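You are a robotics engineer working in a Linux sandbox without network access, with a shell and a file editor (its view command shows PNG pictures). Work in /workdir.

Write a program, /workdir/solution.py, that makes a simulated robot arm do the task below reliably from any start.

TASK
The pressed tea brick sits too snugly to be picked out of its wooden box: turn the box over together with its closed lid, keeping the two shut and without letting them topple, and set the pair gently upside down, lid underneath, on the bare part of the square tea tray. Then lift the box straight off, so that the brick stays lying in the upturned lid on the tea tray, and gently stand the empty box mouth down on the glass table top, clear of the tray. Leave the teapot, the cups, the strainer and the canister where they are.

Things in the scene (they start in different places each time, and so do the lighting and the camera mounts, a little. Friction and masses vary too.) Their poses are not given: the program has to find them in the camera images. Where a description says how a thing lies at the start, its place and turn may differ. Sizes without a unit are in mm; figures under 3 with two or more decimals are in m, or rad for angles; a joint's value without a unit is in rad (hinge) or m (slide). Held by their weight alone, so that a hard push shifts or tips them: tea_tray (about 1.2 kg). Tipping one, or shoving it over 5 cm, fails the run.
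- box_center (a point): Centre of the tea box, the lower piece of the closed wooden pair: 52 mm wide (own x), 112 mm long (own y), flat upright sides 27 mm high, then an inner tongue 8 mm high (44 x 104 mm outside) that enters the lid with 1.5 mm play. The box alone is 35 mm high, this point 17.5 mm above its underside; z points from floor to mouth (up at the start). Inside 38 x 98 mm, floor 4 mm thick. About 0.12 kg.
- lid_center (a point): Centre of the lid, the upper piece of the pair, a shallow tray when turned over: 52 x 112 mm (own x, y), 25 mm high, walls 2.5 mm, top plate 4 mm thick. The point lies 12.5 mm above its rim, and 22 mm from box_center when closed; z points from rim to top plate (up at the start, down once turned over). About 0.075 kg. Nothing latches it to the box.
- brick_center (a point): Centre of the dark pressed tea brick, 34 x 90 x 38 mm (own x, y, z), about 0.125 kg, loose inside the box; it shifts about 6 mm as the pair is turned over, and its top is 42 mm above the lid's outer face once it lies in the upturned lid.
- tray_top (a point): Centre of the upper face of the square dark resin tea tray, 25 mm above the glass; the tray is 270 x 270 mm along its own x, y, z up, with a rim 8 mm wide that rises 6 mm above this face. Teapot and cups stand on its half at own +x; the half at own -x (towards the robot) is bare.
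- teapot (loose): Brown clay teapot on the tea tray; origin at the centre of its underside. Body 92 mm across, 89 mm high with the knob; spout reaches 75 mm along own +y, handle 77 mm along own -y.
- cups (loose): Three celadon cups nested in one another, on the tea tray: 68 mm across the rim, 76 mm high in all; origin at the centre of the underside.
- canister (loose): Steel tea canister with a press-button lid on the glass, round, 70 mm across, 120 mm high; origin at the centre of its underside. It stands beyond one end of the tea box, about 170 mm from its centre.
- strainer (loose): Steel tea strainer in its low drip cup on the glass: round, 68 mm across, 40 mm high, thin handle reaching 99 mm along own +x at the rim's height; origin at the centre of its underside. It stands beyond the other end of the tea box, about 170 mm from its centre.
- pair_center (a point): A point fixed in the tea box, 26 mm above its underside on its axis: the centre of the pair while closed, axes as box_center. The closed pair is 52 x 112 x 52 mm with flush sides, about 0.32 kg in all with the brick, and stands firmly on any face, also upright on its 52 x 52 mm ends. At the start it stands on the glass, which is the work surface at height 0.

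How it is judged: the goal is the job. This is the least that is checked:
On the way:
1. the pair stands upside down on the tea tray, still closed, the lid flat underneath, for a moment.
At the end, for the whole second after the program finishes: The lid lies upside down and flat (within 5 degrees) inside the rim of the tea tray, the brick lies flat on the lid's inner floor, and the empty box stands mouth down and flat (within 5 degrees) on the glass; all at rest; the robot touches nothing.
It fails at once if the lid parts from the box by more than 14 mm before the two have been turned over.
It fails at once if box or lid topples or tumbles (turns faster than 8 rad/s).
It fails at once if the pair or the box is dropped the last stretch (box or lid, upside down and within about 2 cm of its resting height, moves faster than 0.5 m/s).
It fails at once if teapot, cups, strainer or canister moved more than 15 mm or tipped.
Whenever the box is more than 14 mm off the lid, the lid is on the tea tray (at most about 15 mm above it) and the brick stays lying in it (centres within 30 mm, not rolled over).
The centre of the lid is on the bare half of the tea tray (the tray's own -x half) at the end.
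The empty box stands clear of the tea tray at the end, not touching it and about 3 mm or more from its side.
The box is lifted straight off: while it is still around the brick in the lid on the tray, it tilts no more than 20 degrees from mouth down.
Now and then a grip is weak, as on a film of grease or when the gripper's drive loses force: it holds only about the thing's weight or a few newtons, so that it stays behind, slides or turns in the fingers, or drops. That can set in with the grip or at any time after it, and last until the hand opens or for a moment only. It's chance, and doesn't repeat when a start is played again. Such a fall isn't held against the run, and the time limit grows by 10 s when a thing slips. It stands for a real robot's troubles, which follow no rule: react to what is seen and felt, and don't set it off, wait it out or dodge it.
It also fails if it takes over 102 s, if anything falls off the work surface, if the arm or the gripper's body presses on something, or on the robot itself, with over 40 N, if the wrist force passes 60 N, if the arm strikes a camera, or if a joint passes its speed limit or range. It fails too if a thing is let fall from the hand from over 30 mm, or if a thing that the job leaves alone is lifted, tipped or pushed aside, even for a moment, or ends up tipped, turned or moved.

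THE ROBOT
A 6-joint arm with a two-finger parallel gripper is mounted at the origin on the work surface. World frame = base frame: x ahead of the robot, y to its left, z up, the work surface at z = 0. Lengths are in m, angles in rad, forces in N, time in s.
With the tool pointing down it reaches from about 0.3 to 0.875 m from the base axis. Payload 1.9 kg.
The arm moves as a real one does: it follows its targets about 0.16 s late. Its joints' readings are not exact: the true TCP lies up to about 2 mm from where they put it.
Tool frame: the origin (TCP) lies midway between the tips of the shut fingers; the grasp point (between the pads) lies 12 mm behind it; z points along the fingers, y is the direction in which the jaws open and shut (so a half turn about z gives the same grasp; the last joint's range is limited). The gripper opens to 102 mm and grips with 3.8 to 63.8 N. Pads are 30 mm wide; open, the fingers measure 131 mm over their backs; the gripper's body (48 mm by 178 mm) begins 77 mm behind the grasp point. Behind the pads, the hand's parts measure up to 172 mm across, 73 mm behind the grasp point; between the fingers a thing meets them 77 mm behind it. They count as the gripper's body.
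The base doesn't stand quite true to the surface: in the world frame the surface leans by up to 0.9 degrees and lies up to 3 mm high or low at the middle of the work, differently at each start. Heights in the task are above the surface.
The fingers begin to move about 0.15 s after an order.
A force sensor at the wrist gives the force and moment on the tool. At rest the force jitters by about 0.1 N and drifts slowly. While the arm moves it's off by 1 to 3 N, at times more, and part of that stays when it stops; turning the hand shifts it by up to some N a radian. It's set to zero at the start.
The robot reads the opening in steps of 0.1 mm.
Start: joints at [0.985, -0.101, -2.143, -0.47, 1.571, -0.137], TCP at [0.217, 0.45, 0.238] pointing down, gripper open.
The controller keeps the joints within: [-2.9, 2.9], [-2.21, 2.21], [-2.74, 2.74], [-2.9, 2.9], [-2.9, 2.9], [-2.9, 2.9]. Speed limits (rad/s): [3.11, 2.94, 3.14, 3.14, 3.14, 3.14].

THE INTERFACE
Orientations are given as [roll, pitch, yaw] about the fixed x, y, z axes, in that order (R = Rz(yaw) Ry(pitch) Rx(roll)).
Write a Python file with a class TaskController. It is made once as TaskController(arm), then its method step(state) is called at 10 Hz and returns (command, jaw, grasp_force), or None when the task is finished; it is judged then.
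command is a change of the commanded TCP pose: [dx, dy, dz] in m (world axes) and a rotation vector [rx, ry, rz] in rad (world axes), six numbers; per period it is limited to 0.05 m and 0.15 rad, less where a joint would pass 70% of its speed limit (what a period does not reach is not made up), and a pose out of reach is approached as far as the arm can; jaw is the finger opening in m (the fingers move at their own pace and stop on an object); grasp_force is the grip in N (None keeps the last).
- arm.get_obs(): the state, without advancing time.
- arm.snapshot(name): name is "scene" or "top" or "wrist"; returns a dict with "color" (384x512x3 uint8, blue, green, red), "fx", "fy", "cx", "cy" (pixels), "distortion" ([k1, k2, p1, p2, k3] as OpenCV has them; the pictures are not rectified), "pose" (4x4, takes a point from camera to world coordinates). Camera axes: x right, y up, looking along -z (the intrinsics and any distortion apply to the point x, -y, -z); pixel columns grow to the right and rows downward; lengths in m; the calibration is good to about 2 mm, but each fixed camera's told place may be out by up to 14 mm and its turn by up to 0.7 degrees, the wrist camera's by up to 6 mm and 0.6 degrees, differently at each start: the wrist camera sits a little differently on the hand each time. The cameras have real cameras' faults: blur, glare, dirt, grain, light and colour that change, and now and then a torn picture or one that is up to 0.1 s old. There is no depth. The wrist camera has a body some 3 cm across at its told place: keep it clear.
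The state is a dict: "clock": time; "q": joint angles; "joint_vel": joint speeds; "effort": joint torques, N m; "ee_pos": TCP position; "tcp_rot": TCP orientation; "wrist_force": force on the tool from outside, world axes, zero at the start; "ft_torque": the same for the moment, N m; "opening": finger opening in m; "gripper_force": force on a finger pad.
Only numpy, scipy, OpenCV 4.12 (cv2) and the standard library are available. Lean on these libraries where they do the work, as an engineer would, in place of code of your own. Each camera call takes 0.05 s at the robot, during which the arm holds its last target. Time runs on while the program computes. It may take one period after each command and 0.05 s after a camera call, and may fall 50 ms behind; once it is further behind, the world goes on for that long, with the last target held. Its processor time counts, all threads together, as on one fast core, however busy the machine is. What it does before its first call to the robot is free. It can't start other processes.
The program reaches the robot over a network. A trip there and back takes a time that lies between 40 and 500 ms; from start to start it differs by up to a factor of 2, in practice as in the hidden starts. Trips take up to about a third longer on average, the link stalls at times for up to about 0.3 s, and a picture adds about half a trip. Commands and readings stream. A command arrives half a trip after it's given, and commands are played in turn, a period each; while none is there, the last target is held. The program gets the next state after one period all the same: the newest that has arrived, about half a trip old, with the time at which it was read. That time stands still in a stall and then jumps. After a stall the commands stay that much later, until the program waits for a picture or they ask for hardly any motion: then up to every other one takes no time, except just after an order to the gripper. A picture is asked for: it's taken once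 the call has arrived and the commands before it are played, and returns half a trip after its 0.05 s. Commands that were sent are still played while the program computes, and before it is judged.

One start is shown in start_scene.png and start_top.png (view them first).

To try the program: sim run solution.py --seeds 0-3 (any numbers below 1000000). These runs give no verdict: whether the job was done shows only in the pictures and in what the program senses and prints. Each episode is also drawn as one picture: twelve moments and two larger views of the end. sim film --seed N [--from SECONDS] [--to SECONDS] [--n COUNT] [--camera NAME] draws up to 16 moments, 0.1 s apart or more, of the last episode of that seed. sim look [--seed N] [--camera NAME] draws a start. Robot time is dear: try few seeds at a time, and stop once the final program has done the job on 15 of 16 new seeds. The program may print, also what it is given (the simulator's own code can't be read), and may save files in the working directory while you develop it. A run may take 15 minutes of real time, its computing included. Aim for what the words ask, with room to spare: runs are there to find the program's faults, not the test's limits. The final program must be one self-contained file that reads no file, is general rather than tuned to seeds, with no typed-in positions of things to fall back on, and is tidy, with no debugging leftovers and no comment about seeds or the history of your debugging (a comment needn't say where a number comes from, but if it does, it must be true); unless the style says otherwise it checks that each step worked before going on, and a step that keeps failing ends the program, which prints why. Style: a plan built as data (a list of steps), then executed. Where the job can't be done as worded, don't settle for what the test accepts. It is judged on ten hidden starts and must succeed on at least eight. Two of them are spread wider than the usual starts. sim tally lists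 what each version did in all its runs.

View /workdir/start_scene.png

View /workdir/start_top.png

```bash
cd /workdir; ls -la; sim --help; sim run --help; sim look --help; sim film --help; nproc; python3 --version
```

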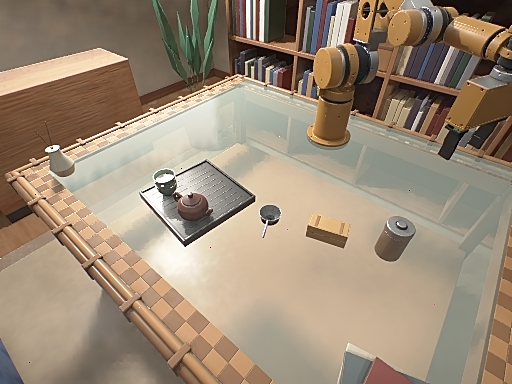

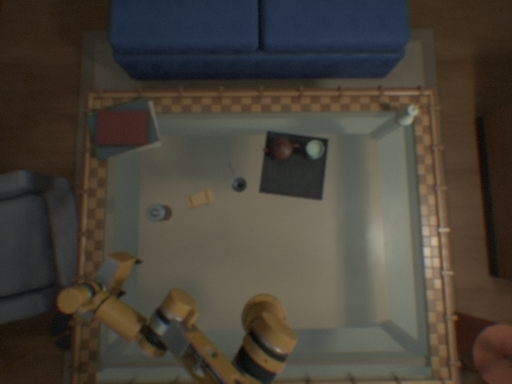

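```text
total 504
drwxr-xr-x  3 agent agent   4096 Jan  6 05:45 .
drwxr-xr-x 23 root  root    4096 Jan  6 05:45 ..
drwxr-xr-x  2 agent agent   4096 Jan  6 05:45 pics
-rw-r--r--  1 agent agent 274660 Jan  1  1970 start_scene.png
-rw-r--r--  1 agent agent 224025 Jan  1  1970 start_top.png
usage: sim [-h] {run,look,film,tally} ...

positional arguments:
  {run,look,film,tally}

options:
  -h, --help            show this help message and exit
usage: sim run [-h] [--seeds SEEDS] [--film] program

positional arguments:
  program

options:
  -h, --help     show this help message and exit
  --seeds SEEDS
  --film
usage: sim look [-h] [--seed SEED] [--camera CAMERA]

options:
  -h, --help       show this help message and exit
  --seed SEED
  --camera CAMERA
usage: sim film [-h] [--seed SEED] [--from START] [--to STOP] [--n N]
                [--camera CAMERA]

options:
  -h, --help       show this help message and exit
  --seed SEED
  --from START
  --to STOP
  --n N
  --camera CAMERA
4
Python 3.13.15
```

```bash
cd /workdir; for s in 1 2 3; do sim look --seed $s; done; sim look --seed 1 --camera wrist; sim look --seed 1 --camera top; ls -la pics; sim tally; python3 -c "import scipy, numpy, cv2; print(scipy.__version__, numpy.__version__, cv2.__version__)"; pip list 2>/dev/null
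```

```text
picture: /workdir/pics/look_1.png
picture: /workdir/pics/look_2.png
picture: /workdir/pics/look_3.png
picture: /workdir/pics/look_4.png
picture: /workdir/pics/look_5.png
total 1200
drwxr-xr-x 2 agent agent   4096 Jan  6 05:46 .
drwxr-xr-x 3 agent agent   4096 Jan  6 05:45 ..
-rw-r--r-- 1 agent agent 252573 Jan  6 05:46 look_1.png
-rw-r--r-- 1 agent agent 269272 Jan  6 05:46 look_2.png
-rw-r--r-- 1 agent agent 271194 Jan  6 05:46 look_3.png
-rw-r--r-- 1 agent agent 203887 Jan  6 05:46 look_4.png
-rw-r--r-- 1 agent agent 215918 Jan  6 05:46 look_5.png
no runs yet
1.16.1 2.3.5 4.12.0
```

```bash
cd /workdir; python3 -c "
import cv2,numpy as np
ims=[cv2.imread(f'pics/look_{i}.png') for i in range(1,6)]
print([i.shape for i in ims])
ims.append(ims[0]*0)
cv2.imwrite('m.png',np.vstack([np.hstack(ims[:3]),np.hstack(ims[3:])]))"
```

View /workdir/m.png

```text
[(384, 512, 3), (384, 512, 3), (384, 512, 3), (384, 512, 3), (384, 512, 3)]
```

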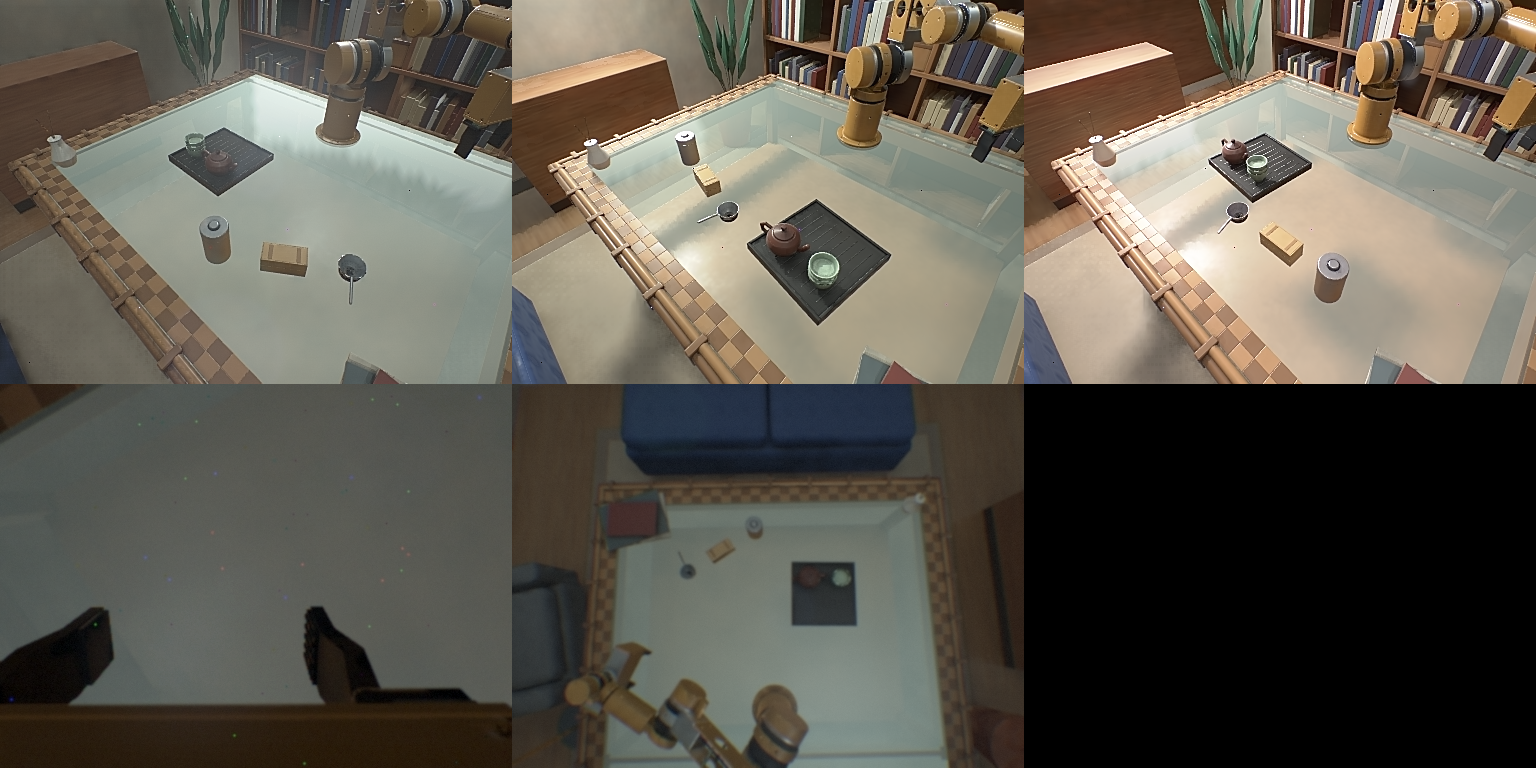

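```bash
cd /workdir; mkdir -p dev data; cat > dev/snap.py <<'E'
import pickle, os, hashlib, numpy as np
class TaskController:
    def __init__(s, arm): s.arm=arm
    def step(s, st):
        d={n:s.arm.snapshot(n) for n in ("scene","top","wrist")}
        d['state']=st
        tag=hashlib.md5(d['top']['pose'].tobytes() if hasattr(d['top']['pose'],'tobytes') else str(d['top']['pose']).encode()).hexdigest()[:6]
        pickle.dump(d,open(f'/workdir/data/snap_{tag}.pkl','wb'))
        np.set_printoptions(precision=4,suppress=True)
        print('TAG',tag)
        if os.environ.get('X') is None and len(os.listdir('/workdir/data'))<3:
            print(st)
            for n in ("scene","top","wrist"): print(n,{k:v for k,v in d[n].items() if k!='color'})
            print(s.arm.get_obs())
        return None
E
time sim run dev/snap.py --seeds 0-11; ls data pics
```

```text
seed 0: ran (1.81 s)
  peaks (forces smoothed over 0.04 s; joint_speed as a share of its limit): {'wrist_N': 0.02, 'joint_speed': 0.0}
  printed:
    TAG 96f675
seed 1: ran (2.13 s)
  peaks (forces smoothed over 0.04 s; joint_speed as a share of its limit): {'wrist_N': 0.03, 'joint_speed': 0.0}
  printed:
    TAG 67d50b
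    {'clock': 0.0, 'q': array([ 0.985 , -0.1013, -2.1434, -0.4698,  1.5708, -0.137 ]), 'joint_vel': array([-0.0005,  0.0003, -0.002 , -0.0007,  0.0028,  0.0016]), 'effort': array([ -0.2085, -18.3394,  19.3438,  -4.5101,   0.0028,   0.0089]), 'ee_pos': array([0.2166, 0.4501, 0.2379]), 'tcp_rot': array([-3.1414,  0.0015,  1.122 ]), 'wrist_force': array([0., 0., 0.]), 'ft_torque': array([0.0078, 0.0052, 0.0029]), 'gripper_force': 0.0, 'opening': 0.102011}
    scene {'fx': 278.93333333333334, 'fy': 278.93333333333334, 'cx': 255.76666666666668, 'cy': 191.76666666666668, 'distortion': array([0., 0., 0., 0., 0.]), 'pose': array([[-0.6678, -0.5026,  0.549 ,  1.    ],
           [ 0.7442, -0.4664,  0.4782,  0.4191],
           [ 0.0157,  0.7279,  0.6855,  0.6096],
           [ 0.    ,  0.    ,  0.    ,  1.    ]])}
    top {'fx': 281.38666666666666, 'fy': 281.38666666666666, 'cx': 259.21200000000005, 'cy': 188.06533333333334, 'distortion': array([0., 0., 0., 0., 0.]), 'pose': array([[-0.0198,  0.9909, -0.1332,  0.3847],
           [-0.9998, -0.0207, -0.0051,  0.0133],
           [-0.0078,  0.1331,  0.9911,  1.2055],
           [ 0.    ,  0.    ,  0.    ,  1.    ]])}
    wrist {'fx': 345.92, 'fy': 345.76, 'cx': 256.3, 'cy': 191.82, 'distortion': array([-0.028 ,  0.0185,  0.    ,  0.    ,  0.    ]), 'pose': array([[ 0.9011,  0.4188,  0.1121,  0.2688],
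           [-0.4335,  0.8711,  0.2309,  0.5073],
           [-0.0009, -0.2566,  0.9665,  0.4081],
           [ 0.    ,  0.    ,  0.    ,  1.    ]])}
    {'clock': 0.7583, 'q': array([ 0.985 , -0.1013, -2.1434, -0.4698,  1.5708, -0.137 ]), 'joint_vel': array([ 0.0008,  0.0004,  0.0005, -0.001 , -0.0007,  0.0004]), 'effort': array([ -0.2081, -18.4716,  19.317 ,  -4.5043,  -0.0121,   0.0114]), 'ee_pos': array([0.2167, 0.4501, 0.2379]), 'tcp_rot': array([-3.1414,  0.0015,  1.122 ]), 'wrist_force': array([-0.1465,  0.0754, -0.0309]), 'ft_torque': array([-0.0027,  0.0017, -0.0008]), 'gripper_force': 0.0, 'opening': 0.102011}
seed 2: ran (2.05 s)
  peaks (forces smoothed over 0.04 s; joint_speed as a share of its limit): {'wrist_N': 0.03, 'joint_speed': 0.0}
  printed:
    TAG 7027d8
seed 3: ran (1.86 s)
  peaks (forces smoothed over 0.04 s; joint_speed as a share of its limit): {'wrist_N': 0.02, 'joint_speed': 0.0}
  printed:
    TAG 4a119d
    {'clock': 0.0, 'q': array([ 0.985 , -0.1013, -2.1434, -0.4698,  1.5708, -0.137 ]), 'joint_vel': array([-0.0006,  0.0011,  0.0004,  0.0022, -0.0003, -0.0006]), 'effort': array([  0.243 , -18.9007,  19.1665,  -4.4772,   0.0196,  -0.0013]), 'ee_pos': array([0.2167, 0.4501, 0.2379]), 'tcp_rot': array([-3.1414,  0.0015,  1.122 ]), 'wrist_force': array([0., 0., 0.]), 'ft_torque': array([-0.0061,  0.001 ,  0.0047]), 'gripper_force': 0.0, 'opening': 0.102011}
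    scene {'fx': 278.93333333333334, 'fy': 278.93333333333334, 'cx': 255.76666666666668, 'cy': 191.76666666666668, 'distortion': array([0., 0., 0., 0., 0.]), 'pose': array([[-0.687 , -0.5171,  0.5105,  0.9951],
           [ 0.7265, -0.4733,  0.4982,  0.4339],
           [-0.016 ,  0.7132,  0.7008,  0.6478],
           [ 0.    ,  0.    ,  0.    ,  1.    ]])}
    top {'fx': 281.38666666666666, 'fy': 281.38666666666666, 'cx': 259.21200000000005, 'cy': 188.06533333333334, 'distortion': array([0., 0., 0., 0., 0.]), 'pose': array([[ 0.0237,  0.9918, -0.1254,  0.3822],
           [-0.9997,  0.0226, -0.01  ,  0.0039],
           [-0.007 ,  0.1256,  0.9921,  1.2125],
           [ 0.    ,  0.    ,  0.    ,  1.    ]])}
    wrist {'fx': 345.92, 'fy': 345.76, 'cx': 256.3, 'cy': 191.82, 'distortion': array([-0.028 ,  0.0185,  0.    ,  0.    ,  0.    ]), 'pose': array([[ 0.9011,  0.4188,  0.1121,  0.2688],
           [-0.4336,  0.8711,  0.2308,  0.5073],
           [-0.0009, -0.2566,  0.9665,  0.4081],
           [ 0.    ,  0.    ,  0.    ,  1.    ]])}
    {'clock': 0.5167, 'q': array([ 0.985 , -0.1013, -2.1434, -0.4698,  1.5708, -0.137 ]), 'joint_vel': array([ 0.0005,  0.0005, -0.0015,  0.0006, -0.0001, -0.0007]), 'effort': array([  0.2534, -18.891 ,  19.1776,  -4.4841,   0.0191,   0.0042]), 'ee_pos': array([0.2167, 0.4501, 0.2379]), 'tcp_rot': array([-3.1414,  0.0015,  1.122 ]), 'wrist_force': array([-0.1119, -0.0229, -0.1178]), 'ft_torque': array([ 0.0039,  0.0108, -0.0014]), 'gripper_force': 0.0, 'opening': 0.102011}
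seed 4: ran (1.89 s)
  peaks (forces smoothed over 0.04 s; joint_speed as a share of its limit): {'wrist_N': 0.02, 'joint_speed': 0.0}
  printed:
    TAG 7f3abe
seed 5: ran (1.95 s)
  peaks (forces smoothed over 0.04 s; joint_speed as a share of its limit): {'wrist_N': 0.02, 'joint_speed': 0.0}
  printed:
    TAG 0701e9
seed 6: ran (2.09 s)
  peaks (forces smoothed over 0.04 s; joint_speed as a share of its limit): {'wrist_N': 0.02, 'joint_speed': 0.0}
  printed:
    TAG d3897b
seed 7: ran (1.82 s)
  peaks (forces smoothed over 0.04 s; joint_speed as a share of its limit): {'wrist_N': 0.04, 'joint_speed': 0.0}
  printed:
    TAG 980aaf
seed 8: ran (1.82 s)
  peaks (forces smoothed over 0.04 s; joint_speed as a share of its limit): {'wrist_N': 0.02, 'joint_speed': 0.0}
  printed:
    TAG e64256
seed 9: ran (1.96 s)
  peaks (forces smoothed over 0.04 s; joint_speed as a share of its limit): {'wrist_N': 0.02, 'joint_speed': 0.0}
  printed:
    TAG 998a20
seed 10: ran (1.93 s)
  peaks (forces smoothed over 0.04 s; joint_speed as a share of its limit): {'wrist_N': 0.03, 'joint_speed': 0.0}
  printed:
    TAG 5d02f2
seed 11: ran (1.82 s)
  peaks (forces smoothed over 0.04 s; joint_speed as a share of its limit): {'wrist_N': 0.02, 'joint_speed': 0.0}
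  printed:
    TAG 8297ec
12 run
data:
snap_0701e9.pkl
snap_4a119d.pkl
snap_5d02f2.pkl
snap_67d50b.pkl
snap_7027d8.pkl
snap_7f3abe.pkl
snap_8297ec.pkl
snap_96f675.pkl
snap_980aaf.pkl
snap_998a20.pkl
snap_d3897b.pkl
snap_e64256.pkl

pics:
look_1.png
look_2.png
look_3.png
look_4.png
look_5.png

real	0m21.304s
user	0m0.060s
sys	0m0.013s
```

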